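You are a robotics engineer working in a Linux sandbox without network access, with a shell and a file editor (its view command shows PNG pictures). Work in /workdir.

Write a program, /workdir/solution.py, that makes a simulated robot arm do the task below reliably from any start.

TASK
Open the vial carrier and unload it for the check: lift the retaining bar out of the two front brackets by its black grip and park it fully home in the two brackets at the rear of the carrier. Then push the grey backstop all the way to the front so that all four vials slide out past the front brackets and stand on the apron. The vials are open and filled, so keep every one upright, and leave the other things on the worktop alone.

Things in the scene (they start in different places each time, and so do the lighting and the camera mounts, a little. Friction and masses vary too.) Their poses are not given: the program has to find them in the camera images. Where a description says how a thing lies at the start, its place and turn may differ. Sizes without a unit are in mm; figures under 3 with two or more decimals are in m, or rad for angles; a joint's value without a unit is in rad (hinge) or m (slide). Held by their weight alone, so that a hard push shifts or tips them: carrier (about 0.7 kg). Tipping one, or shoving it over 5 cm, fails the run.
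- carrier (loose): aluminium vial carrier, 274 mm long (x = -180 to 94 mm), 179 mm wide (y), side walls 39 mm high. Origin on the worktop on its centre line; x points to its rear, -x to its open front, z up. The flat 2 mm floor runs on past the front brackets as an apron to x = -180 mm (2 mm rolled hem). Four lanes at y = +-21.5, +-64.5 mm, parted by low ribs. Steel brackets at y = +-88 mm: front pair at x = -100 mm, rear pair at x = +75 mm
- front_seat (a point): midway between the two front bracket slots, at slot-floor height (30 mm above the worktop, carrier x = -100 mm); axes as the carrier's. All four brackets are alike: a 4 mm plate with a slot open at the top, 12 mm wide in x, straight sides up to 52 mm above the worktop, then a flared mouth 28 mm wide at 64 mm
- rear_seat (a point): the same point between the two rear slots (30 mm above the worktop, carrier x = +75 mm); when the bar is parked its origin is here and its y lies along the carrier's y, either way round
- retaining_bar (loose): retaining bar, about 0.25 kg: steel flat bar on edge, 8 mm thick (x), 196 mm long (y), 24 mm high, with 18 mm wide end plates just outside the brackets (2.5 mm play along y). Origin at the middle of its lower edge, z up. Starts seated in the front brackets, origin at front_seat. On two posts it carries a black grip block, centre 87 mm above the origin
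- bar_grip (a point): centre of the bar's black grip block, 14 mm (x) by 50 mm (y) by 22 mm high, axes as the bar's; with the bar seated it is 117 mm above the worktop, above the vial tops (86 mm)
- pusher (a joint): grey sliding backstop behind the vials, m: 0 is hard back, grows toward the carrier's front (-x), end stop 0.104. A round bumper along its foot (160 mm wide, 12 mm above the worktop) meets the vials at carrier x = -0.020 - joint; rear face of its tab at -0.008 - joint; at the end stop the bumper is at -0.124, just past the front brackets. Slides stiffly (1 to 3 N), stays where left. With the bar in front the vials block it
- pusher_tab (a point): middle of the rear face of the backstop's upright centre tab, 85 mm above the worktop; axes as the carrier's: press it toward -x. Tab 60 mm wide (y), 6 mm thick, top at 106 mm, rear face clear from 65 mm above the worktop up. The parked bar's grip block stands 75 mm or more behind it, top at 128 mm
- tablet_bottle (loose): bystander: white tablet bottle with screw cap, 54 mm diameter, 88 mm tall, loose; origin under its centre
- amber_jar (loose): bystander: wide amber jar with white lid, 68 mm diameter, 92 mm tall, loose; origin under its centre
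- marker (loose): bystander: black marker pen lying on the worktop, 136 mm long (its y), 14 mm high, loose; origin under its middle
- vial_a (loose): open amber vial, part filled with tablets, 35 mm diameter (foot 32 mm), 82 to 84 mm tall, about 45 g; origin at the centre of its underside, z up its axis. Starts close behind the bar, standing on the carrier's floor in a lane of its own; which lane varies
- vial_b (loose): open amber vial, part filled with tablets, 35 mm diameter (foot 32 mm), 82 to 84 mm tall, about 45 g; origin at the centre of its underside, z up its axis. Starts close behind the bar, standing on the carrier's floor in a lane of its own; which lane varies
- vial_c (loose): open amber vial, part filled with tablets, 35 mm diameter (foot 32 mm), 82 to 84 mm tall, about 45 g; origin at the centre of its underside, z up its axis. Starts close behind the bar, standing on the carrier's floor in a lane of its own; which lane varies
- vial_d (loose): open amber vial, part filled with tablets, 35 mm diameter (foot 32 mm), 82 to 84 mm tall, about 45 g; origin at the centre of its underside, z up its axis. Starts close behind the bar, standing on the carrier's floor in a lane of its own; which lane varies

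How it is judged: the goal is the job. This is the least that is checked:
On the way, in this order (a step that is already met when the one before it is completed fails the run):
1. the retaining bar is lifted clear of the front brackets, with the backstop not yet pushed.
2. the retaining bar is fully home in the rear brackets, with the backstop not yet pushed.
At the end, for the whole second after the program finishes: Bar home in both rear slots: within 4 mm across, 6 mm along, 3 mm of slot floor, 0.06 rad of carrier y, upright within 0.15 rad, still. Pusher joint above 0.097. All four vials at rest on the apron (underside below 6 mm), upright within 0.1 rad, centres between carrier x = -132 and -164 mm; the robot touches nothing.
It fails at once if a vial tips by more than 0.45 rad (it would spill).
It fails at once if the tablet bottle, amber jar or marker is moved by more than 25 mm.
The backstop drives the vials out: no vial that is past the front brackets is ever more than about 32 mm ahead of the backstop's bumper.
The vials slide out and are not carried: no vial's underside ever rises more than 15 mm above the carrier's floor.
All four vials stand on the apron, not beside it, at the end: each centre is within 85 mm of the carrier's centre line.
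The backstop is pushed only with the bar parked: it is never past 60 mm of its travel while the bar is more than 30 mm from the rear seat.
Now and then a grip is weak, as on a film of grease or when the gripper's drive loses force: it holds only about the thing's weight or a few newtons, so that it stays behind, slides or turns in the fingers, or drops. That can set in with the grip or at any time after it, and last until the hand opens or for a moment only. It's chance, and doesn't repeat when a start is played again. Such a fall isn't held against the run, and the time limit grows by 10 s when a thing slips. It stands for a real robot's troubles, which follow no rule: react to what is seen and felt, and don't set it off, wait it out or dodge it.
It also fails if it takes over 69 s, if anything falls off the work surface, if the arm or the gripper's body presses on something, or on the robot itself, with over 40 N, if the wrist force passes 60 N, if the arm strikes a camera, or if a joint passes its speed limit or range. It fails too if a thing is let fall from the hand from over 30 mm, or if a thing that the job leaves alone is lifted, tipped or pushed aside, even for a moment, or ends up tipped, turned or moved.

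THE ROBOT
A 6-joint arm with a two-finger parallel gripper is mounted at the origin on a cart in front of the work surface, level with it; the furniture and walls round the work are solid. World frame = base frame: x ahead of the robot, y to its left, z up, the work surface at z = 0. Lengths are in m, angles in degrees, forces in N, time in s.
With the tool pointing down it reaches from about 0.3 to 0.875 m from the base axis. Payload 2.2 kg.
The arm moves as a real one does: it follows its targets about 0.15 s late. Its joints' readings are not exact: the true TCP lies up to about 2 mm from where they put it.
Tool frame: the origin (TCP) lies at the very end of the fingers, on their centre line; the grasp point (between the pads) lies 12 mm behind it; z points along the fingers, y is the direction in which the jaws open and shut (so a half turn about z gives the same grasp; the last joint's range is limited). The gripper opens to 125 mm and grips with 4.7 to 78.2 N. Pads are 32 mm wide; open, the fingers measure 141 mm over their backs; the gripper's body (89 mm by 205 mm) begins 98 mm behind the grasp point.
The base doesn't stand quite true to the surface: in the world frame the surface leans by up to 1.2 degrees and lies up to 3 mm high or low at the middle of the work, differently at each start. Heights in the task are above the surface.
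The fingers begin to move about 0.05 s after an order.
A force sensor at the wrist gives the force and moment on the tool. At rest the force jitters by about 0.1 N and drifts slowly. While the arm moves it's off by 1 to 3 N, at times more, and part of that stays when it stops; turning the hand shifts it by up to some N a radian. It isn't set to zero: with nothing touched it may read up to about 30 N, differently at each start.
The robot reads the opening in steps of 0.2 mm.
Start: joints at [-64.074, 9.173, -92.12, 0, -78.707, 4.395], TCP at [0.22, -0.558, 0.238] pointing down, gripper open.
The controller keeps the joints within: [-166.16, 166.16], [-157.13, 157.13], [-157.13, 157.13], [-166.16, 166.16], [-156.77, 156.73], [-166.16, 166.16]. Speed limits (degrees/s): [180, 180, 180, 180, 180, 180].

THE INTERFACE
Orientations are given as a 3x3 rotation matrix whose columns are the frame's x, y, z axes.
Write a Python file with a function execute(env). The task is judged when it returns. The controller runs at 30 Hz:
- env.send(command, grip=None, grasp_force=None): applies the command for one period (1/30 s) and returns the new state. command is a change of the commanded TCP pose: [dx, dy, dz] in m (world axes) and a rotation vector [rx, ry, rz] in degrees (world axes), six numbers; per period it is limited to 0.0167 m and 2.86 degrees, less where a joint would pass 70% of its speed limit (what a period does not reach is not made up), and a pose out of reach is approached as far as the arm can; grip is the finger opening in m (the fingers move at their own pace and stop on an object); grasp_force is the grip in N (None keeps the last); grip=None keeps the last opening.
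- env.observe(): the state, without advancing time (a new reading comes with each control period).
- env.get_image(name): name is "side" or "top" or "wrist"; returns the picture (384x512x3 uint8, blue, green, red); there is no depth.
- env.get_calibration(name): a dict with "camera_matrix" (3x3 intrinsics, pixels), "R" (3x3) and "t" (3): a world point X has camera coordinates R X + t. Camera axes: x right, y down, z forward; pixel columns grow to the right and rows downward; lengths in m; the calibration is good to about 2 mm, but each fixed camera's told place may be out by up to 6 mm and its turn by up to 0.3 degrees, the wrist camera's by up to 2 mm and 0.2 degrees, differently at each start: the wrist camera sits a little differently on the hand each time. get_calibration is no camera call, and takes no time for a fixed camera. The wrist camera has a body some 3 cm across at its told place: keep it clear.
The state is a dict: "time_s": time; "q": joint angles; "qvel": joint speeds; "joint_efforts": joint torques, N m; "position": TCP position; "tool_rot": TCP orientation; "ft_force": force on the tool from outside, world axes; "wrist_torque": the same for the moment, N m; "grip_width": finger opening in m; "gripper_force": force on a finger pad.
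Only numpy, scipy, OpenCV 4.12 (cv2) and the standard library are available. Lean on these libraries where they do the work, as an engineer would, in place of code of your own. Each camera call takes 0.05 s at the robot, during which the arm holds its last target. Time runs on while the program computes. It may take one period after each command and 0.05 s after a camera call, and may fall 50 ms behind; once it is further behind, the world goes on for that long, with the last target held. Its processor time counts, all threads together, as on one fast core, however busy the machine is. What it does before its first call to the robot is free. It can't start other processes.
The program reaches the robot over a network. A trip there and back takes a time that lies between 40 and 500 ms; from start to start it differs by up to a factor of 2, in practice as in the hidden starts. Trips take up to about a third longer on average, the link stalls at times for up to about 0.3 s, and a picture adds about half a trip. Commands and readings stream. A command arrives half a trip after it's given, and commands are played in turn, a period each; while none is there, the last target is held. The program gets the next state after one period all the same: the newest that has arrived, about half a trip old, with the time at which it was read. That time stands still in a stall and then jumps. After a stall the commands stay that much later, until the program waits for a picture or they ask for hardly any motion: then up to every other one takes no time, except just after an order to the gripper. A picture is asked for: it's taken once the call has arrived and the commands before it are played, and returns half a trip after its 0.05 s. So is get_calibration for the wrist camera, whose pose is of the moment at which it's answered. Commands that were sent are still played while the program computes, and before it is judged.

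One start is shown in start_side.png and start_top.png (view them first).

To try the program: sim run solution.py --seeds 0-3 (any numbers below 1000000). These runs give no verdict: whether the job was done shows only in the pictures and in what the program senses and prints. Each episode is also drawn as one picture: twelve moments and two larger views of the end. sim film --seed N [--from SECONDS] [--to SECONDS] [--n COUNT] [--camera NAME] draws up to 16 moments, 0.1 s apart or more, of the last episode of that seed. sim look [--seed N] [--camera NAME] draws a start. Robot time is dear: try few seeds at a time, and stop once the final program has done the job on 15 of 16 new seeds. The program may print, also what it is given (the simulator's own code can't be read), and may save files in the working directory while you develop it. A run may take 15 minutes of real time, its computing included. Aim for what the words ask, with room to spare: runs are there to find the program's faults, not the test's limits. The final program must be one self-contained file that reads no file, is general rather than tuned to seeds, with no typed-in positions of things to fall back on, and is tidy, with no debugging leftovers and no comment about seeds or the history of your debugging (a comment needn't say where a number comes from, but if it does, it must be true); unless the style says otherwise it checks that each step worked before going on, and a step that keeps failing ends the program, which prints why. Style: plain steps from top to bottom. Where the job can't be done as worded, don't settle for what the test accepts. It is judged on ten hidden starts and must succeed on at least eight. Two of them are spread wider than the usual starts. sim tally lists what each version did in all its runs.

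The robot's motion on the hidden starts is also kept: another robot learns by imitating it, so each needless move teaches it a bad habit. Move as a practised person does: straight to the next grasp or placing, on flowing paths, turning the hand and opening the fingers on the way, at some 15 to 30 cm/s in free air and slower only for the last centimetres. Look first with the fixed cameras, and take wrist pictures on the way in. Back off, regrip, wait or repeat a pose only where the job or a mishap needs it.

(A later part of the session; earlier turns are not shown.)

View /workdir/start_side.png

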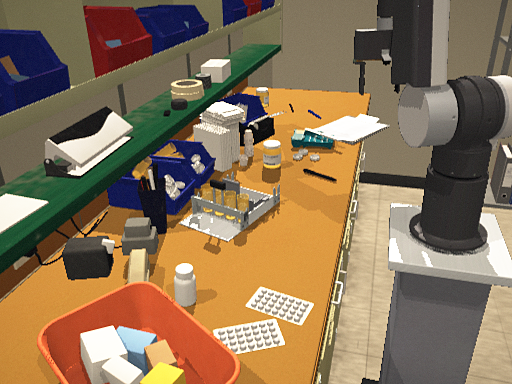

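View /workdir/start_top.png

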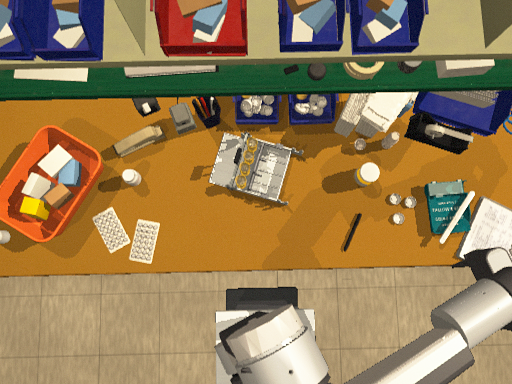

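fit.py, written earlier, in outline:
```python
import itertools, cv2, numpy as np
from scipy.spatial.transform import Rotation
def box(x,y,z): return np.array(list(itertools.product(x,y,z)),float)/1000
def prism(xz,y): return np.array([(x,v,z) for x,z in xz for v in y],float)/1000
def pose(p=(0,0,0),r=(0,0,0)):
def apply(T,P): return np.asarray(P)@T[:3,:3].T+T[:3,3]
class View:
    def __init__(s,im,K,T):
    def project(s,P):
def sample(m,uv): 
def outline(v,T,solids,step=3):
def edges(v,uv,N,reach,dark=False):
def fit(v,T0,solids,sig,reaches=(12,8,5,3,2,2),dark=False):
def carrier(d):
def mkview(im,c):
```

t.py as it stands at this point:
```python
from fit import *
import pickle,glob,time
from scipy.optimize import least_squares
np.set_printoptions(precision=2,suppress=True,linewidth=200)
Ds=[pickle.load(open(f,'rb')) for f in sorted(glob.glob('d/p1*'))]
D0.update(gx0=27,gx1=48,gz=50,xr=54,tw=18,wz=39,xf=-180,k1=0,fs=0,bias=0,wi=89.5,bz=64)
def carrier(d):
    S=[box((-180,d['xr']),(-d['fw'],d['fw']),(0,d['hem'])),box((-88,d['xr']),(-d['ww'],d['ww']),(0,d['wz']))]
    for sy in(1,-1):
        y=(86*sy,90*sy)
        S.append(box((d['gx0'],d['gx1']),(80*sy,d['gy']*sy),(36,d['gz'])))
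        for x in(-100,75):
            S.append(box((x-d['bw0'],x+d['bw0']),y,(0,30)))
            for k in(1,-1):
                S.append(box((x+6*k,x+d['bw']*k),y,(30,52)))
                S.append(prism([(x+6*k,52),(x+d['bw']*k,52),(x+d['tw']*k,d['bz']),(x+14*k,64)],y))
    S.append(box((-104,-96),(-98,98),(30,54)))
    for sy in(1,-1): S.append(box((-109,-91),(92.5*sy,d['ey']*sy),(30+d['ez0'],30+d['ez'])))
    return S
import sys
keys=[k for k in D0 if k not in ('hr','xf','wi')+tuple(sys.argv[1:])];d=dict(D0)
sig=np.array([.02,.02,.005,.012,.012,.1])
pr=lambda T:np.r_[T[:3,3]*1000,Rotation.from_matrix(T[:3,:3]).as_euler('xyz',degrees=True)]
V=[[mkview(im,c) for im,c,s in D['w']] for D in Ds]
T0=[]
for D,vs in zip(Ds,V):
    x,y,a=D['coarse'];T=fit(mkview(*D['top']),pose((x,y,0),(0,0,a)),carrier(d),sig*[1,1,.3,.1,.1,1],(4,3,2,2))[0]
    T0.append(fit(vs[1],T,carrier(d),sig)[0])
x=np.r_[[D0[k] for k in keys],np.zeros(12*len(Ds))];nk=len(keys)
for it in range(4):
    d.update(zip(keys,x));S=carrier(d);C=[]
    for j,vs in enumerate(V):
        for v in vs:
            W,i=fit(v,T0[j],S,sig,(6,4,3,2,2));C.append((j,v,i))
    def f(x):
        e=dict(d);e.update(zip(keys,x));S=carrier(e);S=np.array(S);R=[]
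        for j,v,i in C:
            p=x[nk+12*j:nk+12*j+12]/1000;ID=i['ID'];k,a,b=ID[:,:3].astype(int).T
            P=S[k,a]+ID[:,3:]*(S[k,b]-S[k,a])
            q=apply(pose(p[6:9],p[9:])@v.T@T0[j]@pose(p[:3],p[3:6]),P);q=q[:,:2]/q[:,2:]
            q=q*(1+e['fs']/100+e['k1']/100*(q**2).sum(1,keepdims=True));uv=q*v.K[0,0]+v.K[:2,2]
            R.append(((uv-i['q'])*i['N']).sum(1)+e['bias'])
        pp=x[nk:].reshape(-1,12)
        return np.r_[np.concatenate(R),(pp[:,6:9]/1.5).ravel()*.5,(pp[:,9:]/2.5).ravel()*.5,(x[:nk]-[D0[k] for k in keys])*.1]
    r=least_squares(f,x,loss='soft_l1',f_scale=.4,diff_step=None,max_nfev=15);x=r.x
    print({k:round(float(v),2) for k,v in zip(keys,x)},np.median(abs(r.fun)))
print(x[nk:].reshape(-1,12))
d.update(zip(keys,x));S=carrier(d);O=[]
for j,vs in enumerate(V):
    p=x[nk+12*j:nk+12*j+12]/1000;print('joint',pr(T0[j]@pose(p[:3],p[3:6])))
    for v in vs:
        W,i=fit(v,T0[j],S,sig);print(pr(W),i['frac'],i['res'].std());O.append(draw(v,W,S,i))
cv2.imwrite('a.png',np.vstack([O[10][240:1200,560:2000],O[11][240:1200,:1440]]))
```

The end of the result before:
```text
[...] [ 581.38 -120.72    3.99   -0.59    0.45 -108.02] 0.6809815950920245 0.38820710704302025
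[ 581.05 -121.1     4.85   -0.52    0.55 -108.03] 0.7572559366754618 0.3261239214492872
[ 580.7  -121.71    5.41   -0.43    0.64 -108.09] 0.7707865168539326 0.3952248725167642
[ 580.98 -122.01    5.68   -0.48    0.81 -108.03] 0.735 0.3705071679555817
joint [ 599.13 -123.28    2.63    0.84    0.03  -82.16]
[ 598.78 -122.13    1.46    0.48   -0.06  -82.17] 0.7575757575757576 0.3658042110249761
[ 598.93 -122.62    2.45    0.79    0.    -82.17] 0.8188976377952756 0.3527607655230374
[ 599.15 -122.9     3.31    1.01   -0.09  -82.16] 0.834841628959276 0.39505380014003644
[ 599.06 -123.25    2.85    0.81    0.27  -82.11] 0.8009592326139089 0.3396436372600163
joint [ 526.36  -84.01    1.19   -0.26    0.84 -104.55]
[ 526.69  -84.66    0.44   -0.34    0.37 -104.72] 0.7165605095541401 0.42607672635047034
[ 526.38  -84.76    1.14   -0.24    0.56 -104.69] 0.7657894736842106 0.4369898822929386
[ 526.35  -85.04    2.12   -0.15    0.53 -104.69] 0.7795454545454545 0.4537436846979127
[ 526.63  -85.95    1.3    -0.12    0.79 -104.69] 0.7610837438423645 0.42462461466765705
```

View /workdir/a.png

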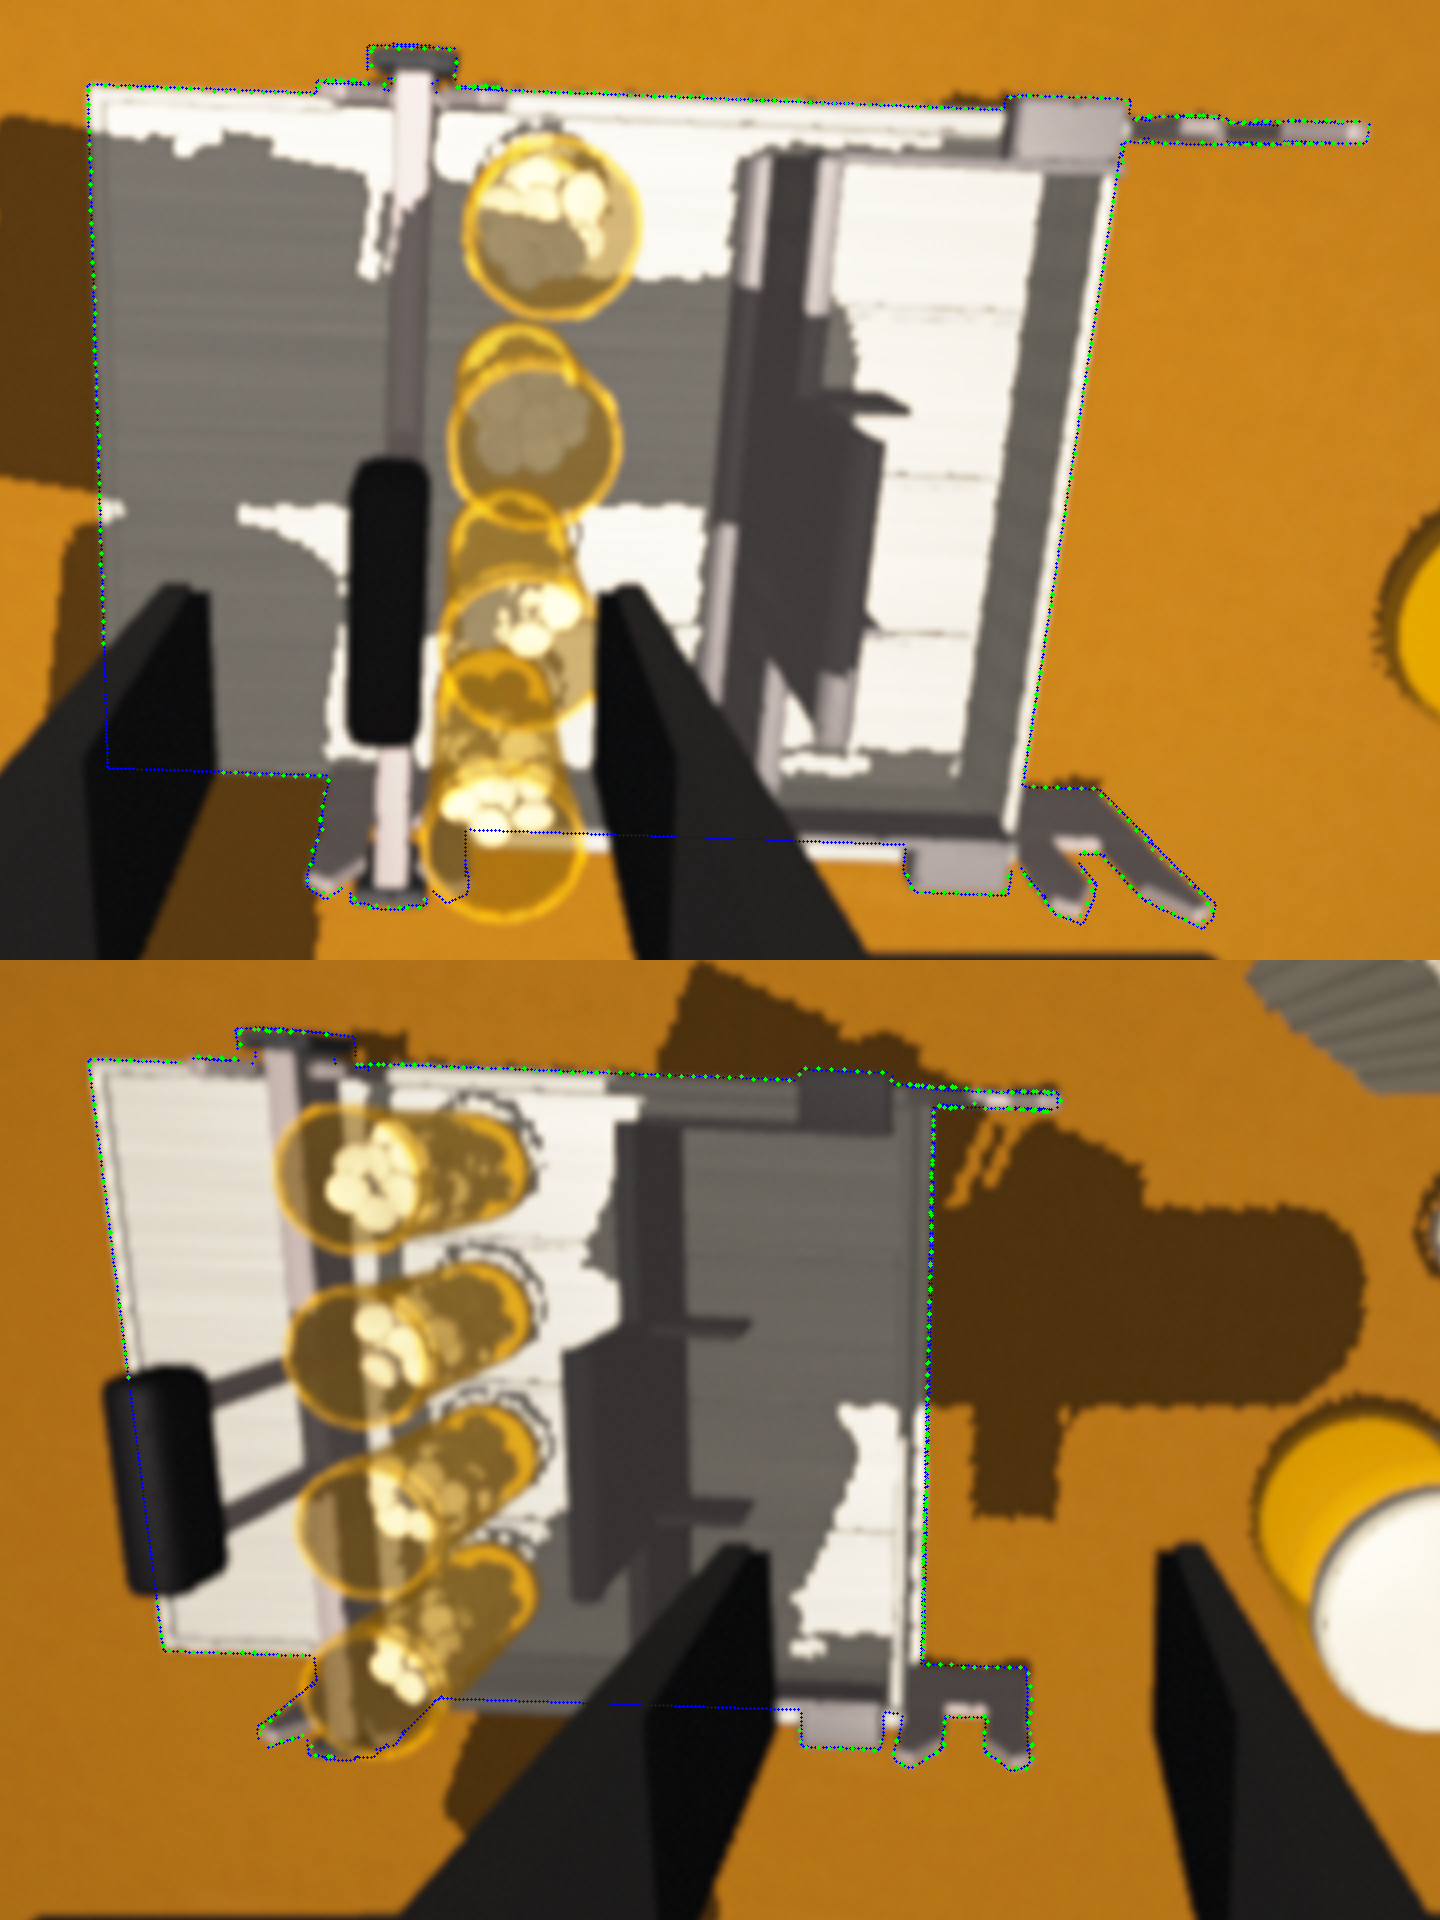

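```bash
cd /workdir; python3 - <<'E'
s=open('t.py').read()
s=s.replace("D0.update(gx0=27,gx1=48,gz=50,xr=54,tw=18,wz=39,","D0.update(gx0=28.5,gx1=51,gz=46,gy=93.3,xr=60,tw=18.7,bw=18,bw0=18,ez=24,ez0=0,wz=26,ww=91,rw=89,").replace("bz=64","bz=60")
s=s.replace("S=[box((-180,d['xr']),(-d['fw'],d['fw']),(0,d['hem'])),box((-88,d['xr']),(-d['ww'],d['ww']),(0,d['wz']))]","S=[box((d['xf'],50),(-d['fw'],d['fw']),(0,d['hem'])),box((50,d['xr']),(-88,88),(0,d['wz'])),box((-88,56),(-d['ww'],d['ww']),(0,d['hr']))]")
s=s.replace("('hr','xf','wi')","('wi','rw')")
open('t.py','w').write(s)
E
python3 t.py k1 fs hem; python3 t.py k1 fs hem xf hr bias ez ez0 ey| head -30
```

```text
{'fw': 89.65, 'xr': 59.83, 'ww': 90.88, 'hr': 36.51, 'bw': 17.98, 'tw': 18.57, 'gx0': 28.59, 'gx1': 50.99, 'gy': 93.43, 'gz': 46.55, 'bw0': 18.31, 'ez': 24.33, 'ey': 97.69, 'ez0': 1.86, 'wz': 24.29, 'xf': -179.82, 'bias': 0.06, 'bz': 60.16} 0.21293374423540942
{'fw': 89.63, 'xr': 59.81, 'ww': 90.87, 'hr': 36.36, 'bw': 18.0, 'tw': 18.52, 'gx0': 28.4, 'gx1': 51.2, 'gy': 93.45, 'gz': 46.56, 'bw0': 18.35, 'ez': 24.48, 'ey': 97.7, 'ez0': 1.46, 'wz': 24.19, 'xf': -179.81, 'bias': 0.05, 'bz': 60.62} 0.217980471222959
{'fw': 89.62, 'xr': 59.82, 'ww': 90.86, 'hr': 36.36, 'bw': 17.98, 'tw': 18.49, 'gx0': 28.15, 'gx1': 51.23, 'gy': 93.44, 'gz': 46.54, 'bw0': 18.32, 'ez': 24.46, 'ey': 97.69, 'ez0': 1.7, 'wz': 24.18, 'xf': -179.79, 'bias': 0.05, 'bz': 60.7} 0.2168643358565094
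{'fw': 89.62, 'xr': 59.82, 'ww': 90.86, 'hr': 36.37, 'bw': 18.0, 'tw': 18.48, 'gx0': 28.35, 'gx1': 51.22, 'gy': 93.44, 'gz': 46.51, 'bw0': 18.34, 'ez': 24.42, 'ey': 97.71, 'ez0': 2.26, 'wz': 24.18, 'xf': -179.8, 'bias': 0.05, 'bz': 60.66} 0.21835014454387192
[[-0.41  0.21  0.36 -3.22  5.98 -0.56  0.01  0.03 -0.02 -0.77  1.9   0.6 ]
 [ 0.47 -0.88  0.62 -5.39  3.81  0.24  0.01  0.04 -0.03  2.1  -0.12  0.82]
 [-0.46  0.08  0.47  0.43  4.8   0.27  0.01  0.04 -0.03 -0.12  1.8   0.48]
 [-1.9  -0.1   0.43 -1.73  7.3   2.81  0.    0.05 -0.04  0.54  5.4   3.73]]
joint [543.66 163.5    1.82  -1.28  -0.06 -65.37]
[543.48 162.98   2.29  -1.49  -0.59 -65.32] 0.8220064724919094 0.4010869673007287
[543.77 162.76   2.7   -1.14  -0.29 -65.35] 0.8489208633093526 0.3256091764908679
[543.68 162.86   2.08  -1.26  -0.18 -65.38] 0.8215962441314554 0.35872230933896265
[544.05 162.17   2.52  -1.21  -0.2  -65.39] 0.7876106194690266 0.4521788660614481
joint [ 579.99 -121.59    4.02   -0.67    0.28 -108.03]
[ 581.06 -121.28    3.99   -0.7    -0.07 -108.02] 0.7507788161993769 0.3947018788769527
[ 580.89 -121.71    4.79   -0.44    0.13 -108.05] 0.812933025404157 0.278348429416887
[ 580.63 -121.74    3.71   -0.47    0.32 -108.1 ] 0.7785234899328859 0.35938731814353403
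[ 580.85 -122.42    4.85   -0.43    0.11 -108.03] 0.7392550143266475 0.3891982309328819
joint [ 598.94 -122.46    1.54    0.8    -0.27  -82.18]
[ 598.86 -122.7     1.71    0.55   -0.74  -82.18] 0.8312883435582822 0.3837578723400498
[ 599.03 -123.21    2.35    0.92   -0.4   -82.19] 0.8940092165898618 0.32104630944306184
[ 599.04 -122.95    1.68    0.86   -0.5   -82.19] 0.8639455782312925 0.3812308375539206
[ 599.16 -123.67    2.09    0.86   -0.45  -82.12] 0.8060109289617486 0.35263665172096453
joint [ 526.76  -83.22    0.15   -0.22    0.47 -104.56]
[ 526.46  -85.22    0.25   -0.38   -0.12 -104.71] 0.7827476038338658 0.4331733534656869
[ 526.28  -85.34    1.23   -0.17    0.1  -104.72] 0.8190255220417634 0.3898688800589614
[ 526.32  -85.07    0.47   -0.17    0.11 -104.73] 0.7871853546910755 0.45211204904221153
[ 526.55  -86.23    0.39   -0.1     0.04 -104.64] 0.7528735632183908 0.4334939662582889
{'fw': 89.89, 'xr': 60.17, 'ww': 90.76, 'bw': 18.02, 'tw': 18.35, 'gx0': 28.81, 'gx1': 51.29, 'gy': 93.42, 'gz': 47.83, 'bw0': 18.46, 'wz': 25.56, 'bz': 62.18} 0.21319592624885264
{'fw': 89.88, 'xr': 60.19, 'ww': 90.75, 'bw': 18.03, 'tw': 18.16, 'gx0': 28.61, 'gx1': 51.6, 'gy': 93.43, 'gz': 47.87, 'bw0': 18.43, 'wz': 25.49, 'bz': 62.96} 0.2191582093662826
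{'fw': 89.88, 'xr': 60.2, 'ww': 90.75, 'bw': 18.03, 'tw': 18.14, 'gx0': 28.68, 'gx1': 51.66, 'gy': 93.43, 'gz': 47.86, 'bw0': 18.44, 'wz': 25.46, 'bz': 63.1} 0.22044256087588798
{'fw': 89.88, 'xr': 60.2, 'ww': 90.75, 'bw': 18.05, 'tw': 18.12, 'gx0': 28.47, 'gx1': 51.64, 'gy': 93.43, 'gz': 47.85, 'bw0': 18.43, 'wz': 25.49, 'bz': 63.12} 0.21920657705977645
[[-0.15 -0.08 -0.79 -6.58  4.79  0.19  0.    0.03 -0.01 -0.15  0.43  0.47]
 [ 0.85 -1.28 -0.4  -8.84  1.15  1.15  0.    0.04 -0.03  2.94 -1.96  0.77]
 [-0.03  0.05 -0.77 -1.73  3.08  0.82  0.    0.03 -0.02 -0.08 -0.08  0.37]
 [-1.37 -0.23 -0.82 -4.42  5.31  3.13  0.    0.05 -0.03  0.74  3.34  3.38]]
joint [543.48 163.12   0.68  -1.47  -0.12 -65.32]
[543.3  163.29   1.02  -1.59  -0.7  -65.28] 0.8143322475570033 0.40595378160653395
[543.54 162.96   1.24  -1.25  -0.32 -65.32] 0.8498789346246973 0.33652212039498347
[543.37 163.06   0.41  -1.5   -0.16 -65.36] 0.8157894736842105 0.4370078496082987
[543.86 162.57   1.49  -1.21  -0.2  -65.36] 0.7790697674418605 0.530705527450411
joint [ 579.49 -121.83    3.     -0.87    0.13 -107.97]
[ 581.17 -120.9     3.02   -0.78   -0.29 -107.98] 0.7375 0.3848399670869423
[ 580.9  -121.37    3.4    -0.51    0.03 -108.02] 0.8141176470588235 0.3303848537034546
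[ 580.53 -121.34    2.17   -0.75    0.23 -108.09] 0.7803203661327232 0.4383478061477601
[ 580.98 -121.98    3.81   -0.48    0.1  -107.98] 0.7350427350427351 0.4609122799939313
joint [ 598.99 -122.9     0.3     0.67   -0.37  -82.15]
[ 598.79 -122.35    0.36    0.48   -0.81  -82.16] 0.8204334365325078 0.3680064755992663
[ 598.97 -122.93    0.87    0.84   -0.48  -82.17] 0.8855140186915887 0.3712824051023702
[ 598.9  -122.68   -0.11    0.66   -0.52  -82.19] 0.8548387096774194 0.4529471474218324
[ 599.14 -123.24    0.87    0.81   -0.39  -82.11] 0.8159340659340659 0.41020807642877277
joint [ 526.5   -83.7    -1.1    -0.38    0.36 -104.54]
[ 526.52  -84.86   -0.88   -0.47   -0.24 -104.71] 0.7724358974358975 0.4237874869174072
[ 526.31  -85.06   -0.37   -0.23    0.06 -104.7 ] 0.8286384976525821 0.4434423467192554
[ 526.23  -84.74   -1.18   -0.43    0.04 -104.71] 0.7800925925925926 0.4596216459726912
[ 526.71  -85.87   -0.61   -0.1     0.06 -104.66] 0.7592067988668555 0.5393299976664169
```

```bash
cd /workdir; cat > t2.py <<'E'
from fit import *
import pickle,glob,time
from scipy.optimize import least_squares
np.set_printoptions(precision=2,suppress=True,linewidth=200)
Ds=[pickle.load(open(f,'rb')) for f in sorted(glob.glob('d/p1*'))]
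def fingers(w,p):
    return [np.vstack([box((-p[0],p[0]),(k*(w/2+p[4]),k*(w/2+p[1])),(0,)),box((-p[2],p[2]),(k*(w/2+p[5]),k*(w/2+p[3])),(-50,))]) for k in(1,-1)]
p=np.array([15,7,16,14,0,0.]);pr=lambda T:np.r_[T[:3,3]*1000,Rotation.from_matrix(T[:3,:3]).as_euler('xyz',degrees=True)]
sig=np.array([.002,.002,.001,.003,.003,.003])
for it in range(4):
  C=[];O=[]
  for D in Ds:
    for im,c,s in D['w']:
        v=mkview(im,c);H=np.eye(4);H[:3,:3]=s['tool_rot'];H[:3,3]=s['position'];w=s['grip_width']*1000
        S=fingers(w,p);W,i=fit(v,H,S,sig,(6,4,3,2,2),True);C.append((v,W,w,i));O.append(draw(v,W,S,i))
        if it==3:print(pr(np.linalg.inv(H)@W),i['frac'],i['res'].std())
  def f(x):
    R=[]
    for j,(v,W,w,i) in enumerate(C):
        S=np.array(fingers(w,x));ID=i['ID'];k,a,b=ID[:,:3].astype(int).T
        P=S[k,a]+ID[:,3:]*(S[k,b]-S[k,a])+np.r_[x[6+2*(j//4):8+2*(j//4)],0]/1000
        R.append(((v.project(apply(W,P))-i['q'])*i['N']).sum(1))
    return np.concatenate(R)
  p=least_squares(f,np.r_[p,np.zeros(8)],loss='soft_l1',f_scale=.4).x[:6];print(p)
cv2.imwrite('a.png',np.vstack([O[0][700:1400,400:1700],O[11][700:1400,400:1700]]))
E
python3 t2.py
```

View /workdir/a.png

```text
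[15.44  6.78 15.15 13.83  0.21  0.1 ]
[15.53  6.93 14.86 13.48  0.31  0.17]
[15.51  7.49 14.46 12.87  0.37  0.2 ]
[-1.4  -1.03 -0.07  0.06  0.02 -0.02] 0.49324324324324326 0.5349039778415592
[-1.46 -1.08 -0.02  0.06  0.03 -0.01] 0.5067567567567568 0.5485788090294033
[-1.25 -0.97 -0.16  0.03  0.02  0.  ] 0.4864864864864865 0.4788116445208549
[-1.16 -1.   -0.17  0.04  0.02 -0.  ] 0.4421768707482993 0.4729400978059268
[-2.18  0.79 -0.14 -0.01  0.06 -0.01] 0.6081081081081081 0.560892683793402
[-2.1   0.77 -0.53  0.    0.06  0.01] 0.5608108108108109 0.6016080611643158
[-1.93  0.76 -0.44  0.09  0.04 -0.03] 0.5472972972972973 0.519685768015368
[-1.87  0.79 -0.31  0.05  0.04 -0.04] 0.6148648648648649 0.4978832130348048
[-0.65  0.33 -0.26  0.06  0.03 -0.01] 0.6216216216216216 0.5519938894842278
[-0.67  0.3  -0.14  0.08  0.04 -0.04] 0.6081081081081081 0.6411584779666967
[-0.66  0.42 -0.57  0.03  0.02  0.  ] 0.6148648648648649 0.5233839410918371
[-0.46  0.35 -0.35  0.03  0.02  0.  ] 0.5945945945945946 0.535402976615952
[-2.06  0.75  0.16 -0.03  0.03  0.03] 0.6013513513513513 0.6041776609220909
[-2.15  0.63  0.18  0.01  0.02 -0.  ] 0.5878378378378378 0.5320402312552655
[-2.03  0.71  0.02 -0.    0.04  0.01] 0.6283783783783784 0.6171698009066696
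[-1.8   0.73 -0.1  -0.03  0.03  0.01] 0.5945945945945946 0.4779444791290091
[15.55  7.85 13.99 12.18  0.4   0.15]
```

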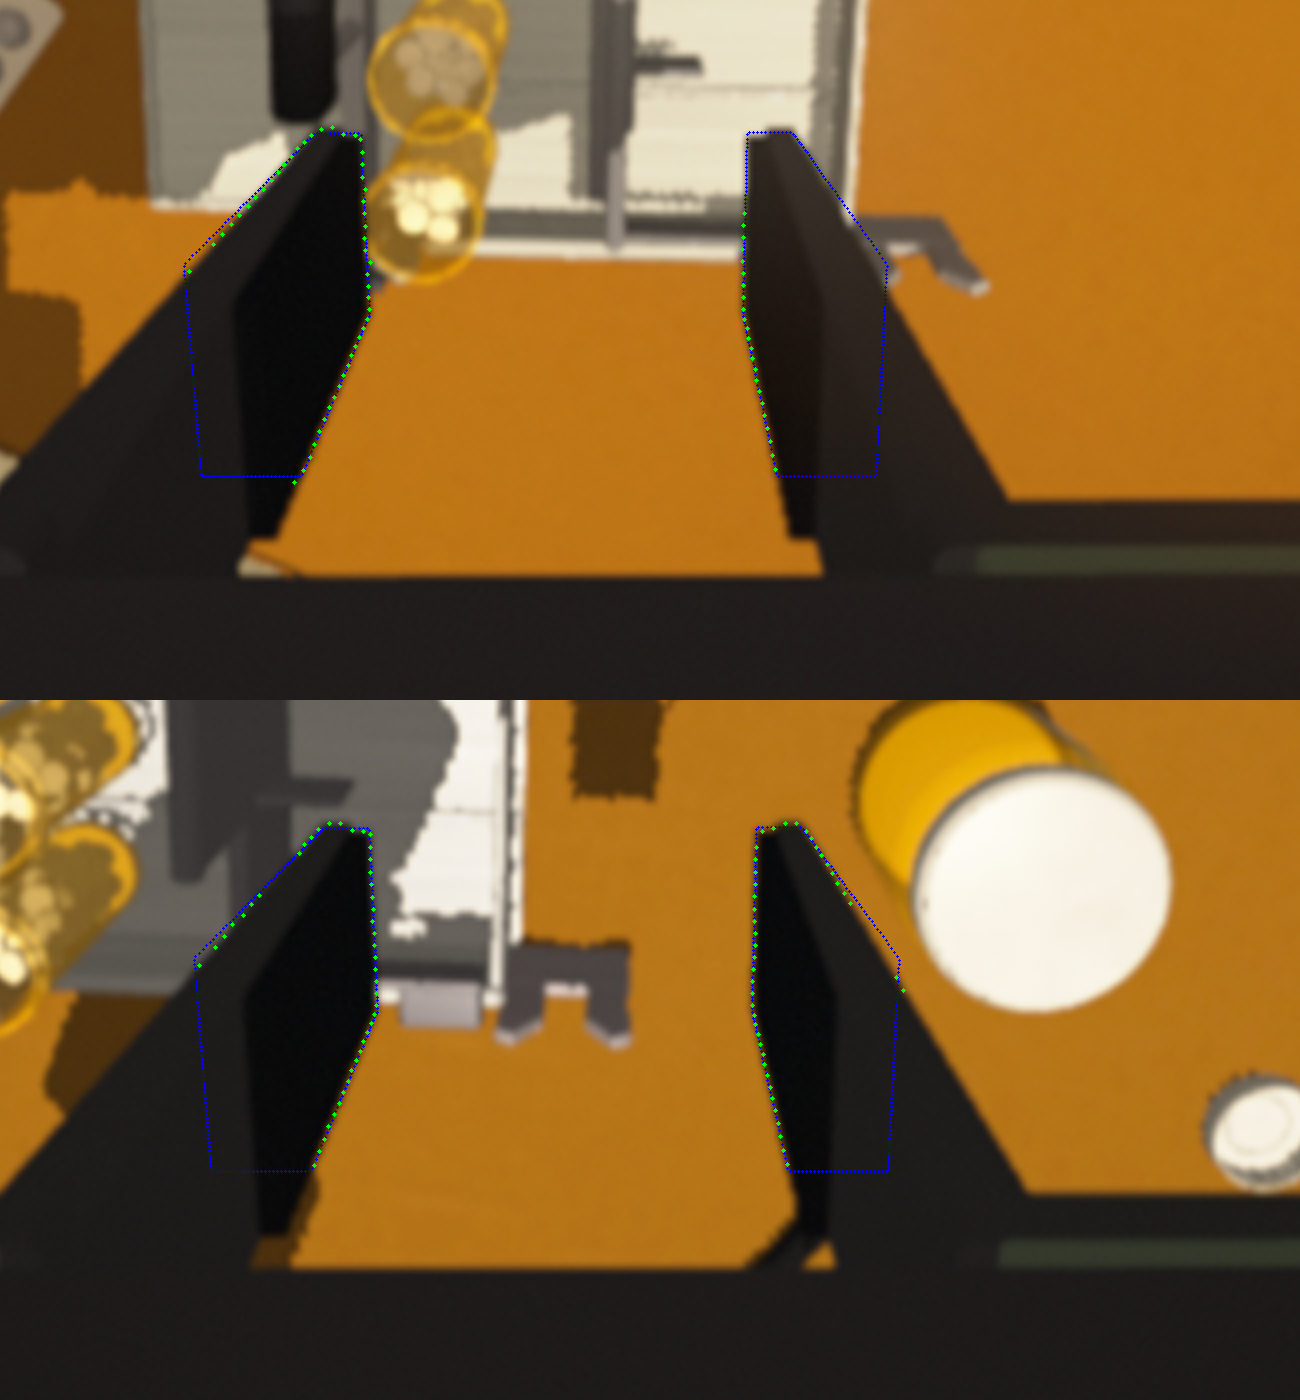

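```bash
cd /workdir; cat > solution.py <<'E'
"""Open the vial carrier: park its retaining bar at the rear, then push the vials out.

Poses are 4x4 matrices and lengths are in metres; the solid models are written in mm.
Things are located by fitting the outlines of these models to edges in the pictures.
"""
import itertools

import cv2
import numpy as np
from scipy.spatial.transform import Rotation

cv2.setNumThreads(1)

RATE = 30.0
FRONT_SEAT = np.array([-0.100, 0.0, 0.030])
REAR_SEAT = np.array([0.075, 0.0, 0.030])
GRIP_HEIGHT = 0.087         # centre of the black grip above the bar's origin
GRIP_THICKNESS = 0.014
PAD_DEPTH = 0.014           # the fingertips go this far past the grip's centre
OPENING = 0.050
GRIP_FORCE = 20.0
CARRY_HEIGHT = 0.130        # of the bar's lower edge; the tab's top is at 0.106
TAB_X = -0.008              # the tab's rear face with the backstop hard back
TAB_Z = 0.085
TRAVEL = 0.104
FINGER_BACK = 0.0085        # from the TCP to the back of a closed finger
FAST, BRISK, SLOW = 0.28, 0.18, 0.04
DOWN = np.array([[0, 1, 0], [1, 0, 0], [0, 0, -1.0]])   # tool axes with the jaws across the bar


class Failure(Exception):
    """A step that cannot be completed."""


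# ---------------------------------------------------------------- geometry

def pose(position=(0, 0, 0), rotvec=(0, 0, 0), matrix=None):
    T = np.eye(4)
    T[:3, :3] = Rotation.from_rotvec(rotvec).as_matrix() if matrix is None else matrix
    T[:3, 3] = position
    return T


def apply(T, points):
    return np.asarray(points) @ T[:3, :3].T + T[:3, 3]


def rotvec(T):
    return Rotation.from_matrix(T[:3, :3]).as_rotvec()


inv = np.linalg.inv


def box(x, y, z):
    return np.array(list(itertools.product(x, y, z))) / 1000


def carrier_model():
    solids = [box((-180, 50), (-89.6, 89.6), (0, 4)),       # floor and apron
              box((-88, 56), (-90.8, 90.8), (0, 36.5)),     # side walls
              box((50, 60), (-88, 88), (0, 24))]            # rear wall
    for side in (1, -1):
        solids.append(box((28.3, 51.2), (80 * side, 93.4 * side), (36, 46.5)))   # guide block
        y = (86 * side, 90 * side)
        for x in (-100, 75):                                # brackets
            solids.append(box((x - 18, x + 18), y, (0, 30)))
            for k in (1, -1):
                prong = [(6, 30), (18, 30), (18.5, 60.6), (14, 64), (6, 52)]
                solids.append(np.array([(x + k * u, v, z) for u, z in prong for v in y]) / 1000)
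    return solids


def finger_model(opening):
    half = opening * 500
    return [np.vstack([box((-15, 15), (k * half, k * (half + 7)), (0,)),
                       box((-15, 15), (k * half, k * (half + 11)), (-50,))]) for k in (1, -1)]


CARRIER = carrier_model()
BAR_STEEL = [box((-4, 4), (-98, 98), (0, 24)),
             box((-9, 9), (92.5, 97.7), (1, 24)), box((-9, 9), (-97.7, -92.5), (1, 24))]
BAR_GRIP = [np.vstack([box((-7, 7), (-22, 22), (79, 95)), box((-4, 4), (-25, 25), (79, 95)),
                       box((-4, 4), (-22, 22), (76, 98))])]


# ---------------------------------------------------------------- vision

def sample(plane, uv):
    uv = np.asarray(uv, np.float32)
    return cv2.remap(plane, uv[..., 0], uv[..., 1], cv2.INTER_LINEAR,
                     borderMode=cv2.BORDER_REPLICATE)


class View:
    """A picture and the camera that took it."""

    def __init__(self, image, camera_matrix, camera_pose):
        self.image = image
        self.K = np.asarray(camera_matrix)
        self.to_camera = inv(camera_pose)
        blue, green, red = cv2.split(image.astype(np.float32))
        self.value = np.maximum(np.maximum(blue, green), red)
        self.orange = (red - blue) / (self.value + 8)
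        self.grey = blue - 0.1 * red        # near zero on the worktop, lit or in shadow

    def project(self, points):
        q = apply(self.to_camera, points) @ self.K.T
        return q[..., :2] / q[..., 2:]

    def outline(self, T, solids, others):
        """Points on the solids' silhouette, off the other things, and their image normals."""
        height, width = self.value.shape
        mask = np.zeros((2 * height, 2 * width), np.uint8)
        points, normals = [], []
        for k, corners in enumerate([apply(T, s) for s in solids] + list(others)):
            uv = self.project(corners)
            hull = cv2.convexHull(uv.astype(np.float32), returnPoints=False)[:, 0]
            cv2.fillConvexPoly(mask, np.int32(uv[hull] * 32 + 8), 1, shift=4)
            if k >= len(solids):
                continue
            sides = np.roll(uv[hull], -1, 0) - uv[hull]
            lengths = np.hypot(*sides.T)
            counts = (lengths / 3 + 0.3).astype(int)
            side = np.repeat(np.arange(len(hull)), counts)
            along = (np.arange(len(side)) - (counts.cumsum() - counts)[side] + 0.5) / counts[side]
            start, end = solids[k][hull[side]], solids[k][np.roll(hull, -1)[side]]
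            points.append(start + along[:, None] * (end - start))
            normals.append(sides[side, ::-1] * (1, -1) / lengths[side, None])
        points, normals = np.vstack(points), np.vstack(normals)
        uv = self.project(apply(T, points))
        free = ((uv > 3) & (uv < (width - 4, height - 4))).all(1)
        if free.any():
            free &= ~sample(mask, [(uv + normals * d) * 2 + 0.5 for d in (1.2, 2.5)]).any(0)
        return points[free], normals[free]

    def edges(self, uv, normals, reach, black):
        """Distance along each normal to the nearest edge, and whether there is one.

        The edge is from black to lighter, or else from grey metal to the orange worktop.
        """
        steps = np.arange(-reach - 2, reach + 2.1, 0.5)
        rays = uv[:, None] + steps[:, None] * normals[:, None]
        value = sample(self.value, rays)
        if black:
            profile = -value
            valid = (value[:, :-8] < 50) & (value[:, 8:] > value[:, :-8] + 25)
        else:
            profile, orange = sample(self.grey, rays), sample(self.orange, rays)
            valid = (orange[:, 8:] > 0.55) & (orange[:, 1:-7] < 0.45) & (value[:, 1:-7] > 40)
        fall = profile[:, 3:-5] - profile[:, 5:-3]
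        before, peak, after = fall[:, :-2], fall[:, 1:-1], fall[:, 2:]
        valid = valid[:, 1:-1] & (peak > before) & (peak >= after) & (peak > 5)
        offsets = steps[5:-5] + 0.25 * (before - after) / np.minimum(before - 2 * peak + after, -1e-3)
        nearest = np.where(valid, abs(offsets), np.inf).argmin(1)
        return offsets[np.arange(len(uv)), nearest], valid.any(1)

    def fit(self, guess, spread, metal=(), black=(), others=(), reaches=(10, 6, 4, 2, 2)):
        """Refine a pose; also returns the share of the outline that lies on edges.

        spread is the guess's uncertainty along and about its own axes.
        """
        def moved(x):
            return guess @ pose(x[:3], x[3:])

        x, stiffness = np.zeros(6), 1 / np.square(spread)
        for reach in reaches:
            T, rows, offsets, total = moved(x), [], [], 0
            for solids, is_black in ((metal, False), (black, True)):
                if not solids:
                    continue
                points, normals = self.outline(T, solids, () if is_black else others)
                if not len(points):
                    continue
                uv = self.project(apply(T, points))
                offset, found = self.edges(uv, normals, reach, is_black)
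                slopes = [((self.project(apply(moved(x + d), points)) - uv) * normals).sum(1)
                          for d in np.eye(6) * 1e-5]
                rows.append(np.transpose(slopes)[found] / 1e-5)
                offsets.append(offset[found])
                total += len(points)
            if not total:
                return guess, 0.0
            J, offsets, step = np.vstack(rows), np.concatenate(offsets), np.zeros(6)
            for _ in range(5):
                weights = 1 / (1 + ((offsets - J @ step) * 4 / reach) ** 2)
                step = np.linalg.solve(J.T @ (J * weights[:, None]) + np.diag(stiffness),
                                       J.T @ (weights * offsets) - stiffness * x)
            x += step
        return moved(x), np.sum(abs(offsets - J @ step) < 1) / total


def placed(T, solids):
    return [apply(T, s) for s in solids]


def camera_pose(calibration):
    return inv(pose(calibration["t"], matrix=calibration["R"]))


def fixed_view(env, name):
    calibration = env.get_calibration(name)
    return View(env.get_image(name), calibration["camera_matrix"], camera_pose(calibration))


def find_carrier(view):
    """Search the top picture for a grey rectangle with the black grip above its front."""
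    cell, middle = 0.006, -0.062
    x, y = np.meshgrid(np.arange(0.25, 0.9, cell), np.arange(-0.6, 0.6, cell))
    floor = view.project(np.dstack([x, y, np.full_like(x, 0.005)]))
    metal = np.clip((0.55 - sample(view.orange, floor)) * 4, 0, 1) * (sample(view.value, floor) > 60)
    above = view.project(np.dstack([x, y, np.full_like(x, 0.122)]))
    black = np.float32(sample(view.value, above) < 60)
    u, v = np.meshgrid(*[np.arange(-31, 32) * cell] * 2)
    best_score, best = -np.inf, None
    for yaw in np.radians(np.arange(-180, 180, 5)):
        along = u * np.cos(yaw) + v * np.sin(yaw) + middle
        across = abs(v * np.cos(yaw) - u * np.sin(yaw))
        body = (along > -0.18) & (along < 0.056) & (across < 0.09)
        margin = (along > -0.20) & (along < 0.076) & (across < 0.115) & ~body
        grip = (abs(along - FRONT_SEAT[0]) < 0.008) & (across < 0.025)
        score = (cv2.filter2D(metal, -1, body / body.sum() - margin / margin.sum())
                 + cv2.filter2D(black, -1, 0.4 * grip / grip.sum()))
        at = np.unravel_index(score.argmax(), score.shape)
        if score[at] > best_score:
            best_score = score[at]
            best = pose((x[at], y[at], 0), (0, 0, yaw)) @ pose((-middle, 0, 0))
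    carrier, match = view.fit(best, (0.02, 0.02, 0.001, 0.001, 0.001, 0.1), CARRIER,
                              reaches=(4, 3, 2, 2))
    if match < 0.5:
        raise Failure("the carrier is not in the top picture")
    return carrier


def refit_carrier(view, carrier, bar):
    """The carrier's pose in a wrist picture; the bar is only masked out."""
    carrier, match = view.fit(carrier, (0.02, 0.02, 0.004, 0.01, 0.01, 0.1), CARRIER,
                              others=placed(bar, BAR_STEEL))
    print('  carrier', show(carrier), round(match, 2))
    if match < 0.35:
        raise Failure("the carrier is not where expected in the wrist picture")
    return carrier


def show(T):
    return np.round(np.r_[T[:3, 3] * 1000, np.degrees(rotvec(T))], 1)


def refit_bar(view, bar, carrier, spread=(0.003, 0.003, 0.002, 0.02, 0.1, 0.03)):
    bar, match = view.fit(bar, spread, BAR_STEEL, BAR_GRIP, placed(carrier, CARRIER))
    print('  bar', show(inv(carrier) @ bar), round(match, 2))
    return bar, match


# ---------------------------------------------------------------- the arm

class Arm:
    """Streams smooth paths to the controller and takes wrist pictures."""

    def __init__(self, env):
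        self.env = env
        calibration = env.get_calibration("wrist")
        self.state = env.observe()
        self.target = self.tool()
        self.K = calibration["camera_matrix"]
        self.mount = inv(self.tool()) @ camera_pose(calibration)

    def tool(self):
        return pose(self.state["position"], matrix=self.state["tool_rot"])

    def force(self):
        return np.array(self.state["ft_force"])

    def opening(self):
        return self.state["grip_width"]

    def step(self, target, grip=None):
        command = np.r_[target[:3, 3] - self.target[:3, 3],
                        np.degrees(rotvec(target @ inv(self.target)))]
        self.state = self.env.send(command, grip=grip, grasp_force=GRIP_FORCE)
        self.target = target

    def move(self, legs, grip=None, grip_from=0, stop=None):
        """Follow (pose, speed) legs with rounded corners; False if stop() cut the move short.

        The grip order is given at the start of leg grip_from.
        """
        start = self.target
        knots, times = [np.r_[start[:3, 3], 0, 0, 0]], [0.0]
        for goal, speed in legs:
            knots.append(np.r_[goal[:3, 3], rotvec(goal @ inv(start))])
            change = knots[-1] - knots[-2]
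            times.append(times[-1] + max(np.linalg.norm(change[:3]) / speed,
                                         np.linalg.norm(change[3:]) / 1.0, 1e-3))
        window = np.hanning(13)[1:-1]
        ticks = np.arange(1 - len(window), times[-1] * RATE + len(window)) / RATE
        path = [np.convolve(np.interp(ticks, times, axis), window / window.sum(), "valid")
                for axis in np.transpose(knots)]
        for tick, point in enumerate(np.transpose(path)[1:]):
            turn = Rotation.from_rotvec(point[3:]).as_matrix()
            due = (tick - len(window) // 2) / RATE >= times[grip_from] or grip_from == 0
            self.step(pose(point[:3], matrix=turn @ start[:3, :3]), grip if due else None)
            if stop and stop():
                return False
        return True

    def wait_for(self, done, grip=None, timeout=1.5):
        """Hold still until done(earlier state) is true of readings 0.1 s apart."""
        history = [self.state]
        for _ in range(int(timeout * RATE)):
            self.step(self.target, grip)
            earlier = [s for s in history if s["time_s"] < self.state["time_s"] - 0.09]
            if earlier and done(earlier[-1]):
                return
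            history.append(self.state)

    def settle(self):
        self.wait_for(lambda s: np.linalg.norm(s["position"] - self.state["position"]) < 0.0012)

    def set_fingers(self, opening):
        before = self.opening()
        self.wait_for(lambda s: abs(s["grip_width"] - self.opening()) < 0.0005
                      and abs(self.opening() - before) > 0.002, opening)

    def look(self):
        self.settle()
        image = self.env.get_image("wrist")
        self.state = self.env.observe()
        return View(image, self.K, self.tool() @ self.mount)

    def calibrate(self, view):
        """At rest in free air: correct the tracked target, and the camera mount by the fingers."""
        self.target = self.tool()
        seen, match = view.fit(self.target, (0.003, 0.003, 0.001, 0.003, 0.003, 0.003),
                               black=finger_model(self.opening()), reaches=(6, 4, 2, 2))
        print('  fingers', show(inv(self.target) @ seen), match)
        if match > 0.2:
            self.mount = pose((0, -(inv(self.target) @ seen)[1, 3], 0)) @ self.mount
        return View(view.image, self.K, self.target @ self.mount)


def hand_at(frame, x, y, z):
    return frame @ pose((x, y, z), matrix=DOWN)


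def raised(T, carrier, height):
    return pose(carrier[:3, 2] * height) @ T


# ---------------------------------------------------------------- the job

def do_job(env):
    arm = Arm(env)
    carrier = find_carrier(fixed_view(env, "top"))
    arm.move([(hand_at(carrier, -0.05, 0, 0.21), FAST), (hand_at(carrier, -0.095, 0, 0.16), BRISK)], OPENING)
    view = arm.calibrate(arm.look())
    carrier = refit_carrier(view, carrier, carrier @ pose(FRONT_SEAT))
    bar, match = refit_bar(view, carrier @ pose(FRONT_SEAT), carrier)

    centre = apply(inv(carrier) @ bar, (0, 0, GRIP_HEIGHT))
    grasp = hand_at(carrier, FRONT_SEAT[0], centre[1], centre[2] - PAD_DEPTH)
    arm.move([(raised(grasp, carrier, 0.025), BRISK), (grasp, 0.1)])
    f0 = arm.force()
    arm.set_fingers(0.0)
    print('grasp', arm.opening(), carrier[:3, :3].T @ (arm.force() - f0))
    held = inv(grasp) @ carrier @ pose(FRONT_SEAT + (0, (inv(carrier) @ bar)[1, 3], 0))

    def hand_for(x, z):
        return carrier @ pose((x, 0, z)) @ inv(held)

    arm.move([(raised(grasp, carrier, 0.03), 0.1), (hand_for(-0.102, CARRY_HEIGHT), BRISK),
              (hand_for(0.05, CARRY_HEIGHT), FAST), (hand_for(0.075, 0.105), BRISK), (hand_for(0.075, 0.08), BRISK)])
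    view = arm.look()
    print('hover', arm.opening(), arm.force() - f0)
    carrier = refit_carrier(view, carrier, arm.tool() @ held)
    bar, match = refit_bar(view, arm.tool() @ held, carrier, (0.0005, 0.005, 0.005, 0.05, 0.005, 0.005))
    print('  in hand', show(inv(arm.tool() @ held) @ bar))
    f0 = arm.force()
    arm.move([(hand_for(0.075, 0.05), 0.08), (hand_for(0.075, 0.029), SLOW)])
    arm.settle()
    print('seat', carrier[:3, :3].T @ (arm.force() - f0), show(inv(arm.target) @ arm.tool()))
    arm.set_fingers(0.04)
    arm.move([(raised(arm.target, carrier, 0.045), BRISK), (hand_at(carrier, 0.02, 0, 0.15), BRISK)], 0.0, 1)
    view = arm.look()
    carrier = refit_carrier(view, carrier, carrier @ pose(REAR_SEAT))
    bar, match = refit_bar(view, carrier @ pose(REAR_SEAT), carrier)
    f0 = arm.force()
    end = TAB_X - TRAVEL + FINGER_BACK
    arm.move([(hand_at(carrier, 0.018, 0, TAB_Z), BRISK), (hand_at(carrier, end + 0.01, 0, TAB_Z), 0.06),
              (hand_at(carrier, end, 0, TAB_Z), 0.025)])
    arm.settle()
    print('push', carrier[:3, :3].T @ (arm.force() - f0), show(inv(arm.target) @ arm.tool()))
    arm.move([(hand_at(carrier, end + 0.012, 0, TAB_Z + 0.005), 0.08), (hand_at(carrier, end + 0.03, 0, 0.16), BRISK)])
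    view = arm.look()
    carrier = refit_carrier(view, carrier, bar)
    bar, match = refit_bar(view, carrier @ pose(REAR_SEAT), carrier)


def execute(env):
    try:
        do_job(env)
    except Failure as failure:
        print("Stopped:", failure)
E
cat > rec.txt <<'E'

_execute = execute
class Rec:
    def __init__(s, env): s.env=env; s.log=[]; s.ims=[]; s.cal={}
    def send(s,c,grip=None,grasp_force=None):
        st=s.env.send(c,grip=grip,grasp_force=grasp_force); s.log.append((c,grip,st)); return st
    def observe(s): return s.env.observe()
    def get_image(s,n):
        im=s.env.get_image(n); s.ims.append((n,im,s.env.observe())); return im
    def get_calibration(s,n):
        c=s.env.get_calibration(n); s.cal[n]=c; return c
_views=[]
_vi=View.__init__
def _vinit(s,im,K,T):
    _vi(s,im,K,T); _views.append((im,K,T))
View.__init__=_vinit
def execute(env):
    import pickle,time
    np.set_printoptions(precision=2,suppress=True,linewidth=200)
    r=Rec(env)
    try: _execute(r)
    finally:
        f='d/r_%d.pk'%(time.time()*100%1e8); print(f)
        pickle.dump(dict(log=r.log,ims=r.ims,cal=r.cal,views=_views),open(f,'wb'))
E
cat solution.py rec.txt > dev.py; sim run dev.py --seeds 0-2
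```

```text
seed 0: ran (15.92 s, 0.23 s of it while the program computed)
  peaks (forces smoothed over 0.04 s; joint_speed as a share of its limit): {'wrist_N': 4.12, 'joint_speed': 0.17}
  printed:
      fingers [-0.9  0.9 -1.5  0.1  0.  -0. ] 0.5664335664335665
      carrier [ 581.3 -120.9    4.    -0.2    0.3 -108.1] 0.75
      bar [-100.6   -0.2   30.    -0.4    1.8   -0.6] 0.86
    grasp 0.013987 [0.58 0.16 1.44]
    hover 0.013987 [-0.01 -0.22 -1.23]
      carrier [ 580.2 -121.2    5.4   -0.7    0.1 -107.8] 0.62
      bar [73.9  0.4 78.2  0.   0.5 -0.1] 0.55
      in hand [ 0.1 -0.1  0.2 -0.   0.1  0.1]
    seat [-0.04 -0.14 -0.55] [-0.5 -0.7  0.3  0.  -0.1 -0. ]
      carrier [ 581.1 -119.3    3.9   -1.1    0.  -107.7] 0.65
      bar [76.6 -0.8 27.8  0.1  1.3  0. ] 0.82
    push [2.68 0.19 2.1 ] [-0.5 -0.   0.6 -0.  -0.1 -0.1]
      carrier [ 582.9 -115.4    5.6   -0.7    0.1 -107.6] 0.69
      bar [74.5 -0.6 27.6  0.3  0.8  0.2] 0.89
    d/r_21506232.pk
seed 1: ran (17.26 s, 0.22 s of it while the program computed)
  peaks (forces smoothed over 0.04 s; joint_speed as a share of its limit): {'wrist_N': 4.55, 'joint_speed': 0.22}
  printed:
      fingers [-0.7 -1.  -1.4  0.   0.   0. ] 0.5804195804195804
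      carrier [544.4 162.    2.3  -1.1   0.2 -65.3] 0.8
      bar [-100.1    0.7   30.9   -0.3    1.    -0.2] 0.82
    grasp 0.013987 [-0.74  0.16  2.52]
    hover 0.013987 [ 0.11  1.   -1.65]
      carrier [544.1 161.2   3.4  -1.4  -0.1 -65.1] 0.63
      bar [74.2  0.8 76.2  1.3  0.5 -0.1] 0.48
      in hand [ 0.1  0.4 -2.1  1.3  0.1  0.1]
    seat [-0.06 -0.18  0.21] [-0.5 -0.7  0.4  0.  -0.1 -0.1]
      carrier [543.1 163.2   1.9  -1.8  -0.3 -65.1] 0.66
      bar [77.3 -0.7 28.  -0.1  1.5  0. ] 0.75
    push [ 2.45 -0.19  2.26] [-0.8  0.1  1.  -0.  -0.1 -0. ]
      carrier [542.2 167.3   3.7  -1.4  -0.2 -65.1] 0.66
      bar [75.2 -0.6 27.7  0.2  0.9  0.2] 0.84
    d/r_21506463.pk
seed 2: ran (16.31 s, 0.17 s of it while the program computed)
  peaks (forces smoothed over 0.04 s; joint_speed as a share of its limit): {'wrist_N': 5.22, 'joint_speed': 0.19}
  printed:
      fingers [-1.   0.7 -1.   0.   0.   0. ] 0.6083916083916084
      carrier [ 526.7  -84.5    0.6   -0.1    0.2 -104.7] 0.77
      bar [-100.5   -1.5   29.8   -0.2    1.6   -0.4] 0.88
    grasp 0.013987 [0.24 0.13 1.55]
    hover 0.013987 [-0.24 -0.27 -2.22]
      carrier [ 524.7  -84.8    0.6   -0.5   -0.1 -104.2] 0.63
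      bar [74.   0.7 79.4 -0.1  0.6 -0.4] 0.51
      in hand [ 0.2 -0.4 -0.1 -0.1  0.2  0. ]
    seat [ 0.15  0.27 -0.32] [-0.5 -0.5  0.2 -0.  -0.1 -0. ]
      carrier [ 525.5  -82.9   -0.4   -1.    -0.2 -104.2] 0.64
      bar [77.5 -0.9 28.1  0.1  1.1 -0.1] 0.81
    push [2.19 0.02 0.23] [-1.1  0.1  1.1 -0.  -0.1 -0.1]
      carrier [ 526.   -79.     1.8   -0.5   -0.1 -104.1] 0.72
      bar [75.3 -0.5 27.9  0.4  0.7  0.1] 0.91
    d/r_21506306.pk
seed 0 drawn, picture: /workdir/pics/film_9_0.png
seed 1 drawn, picture: /workdir/pics/film_9_1.png
seed 2 drawn, picture: /workdir/pics/film_9_2.png
3 run
```

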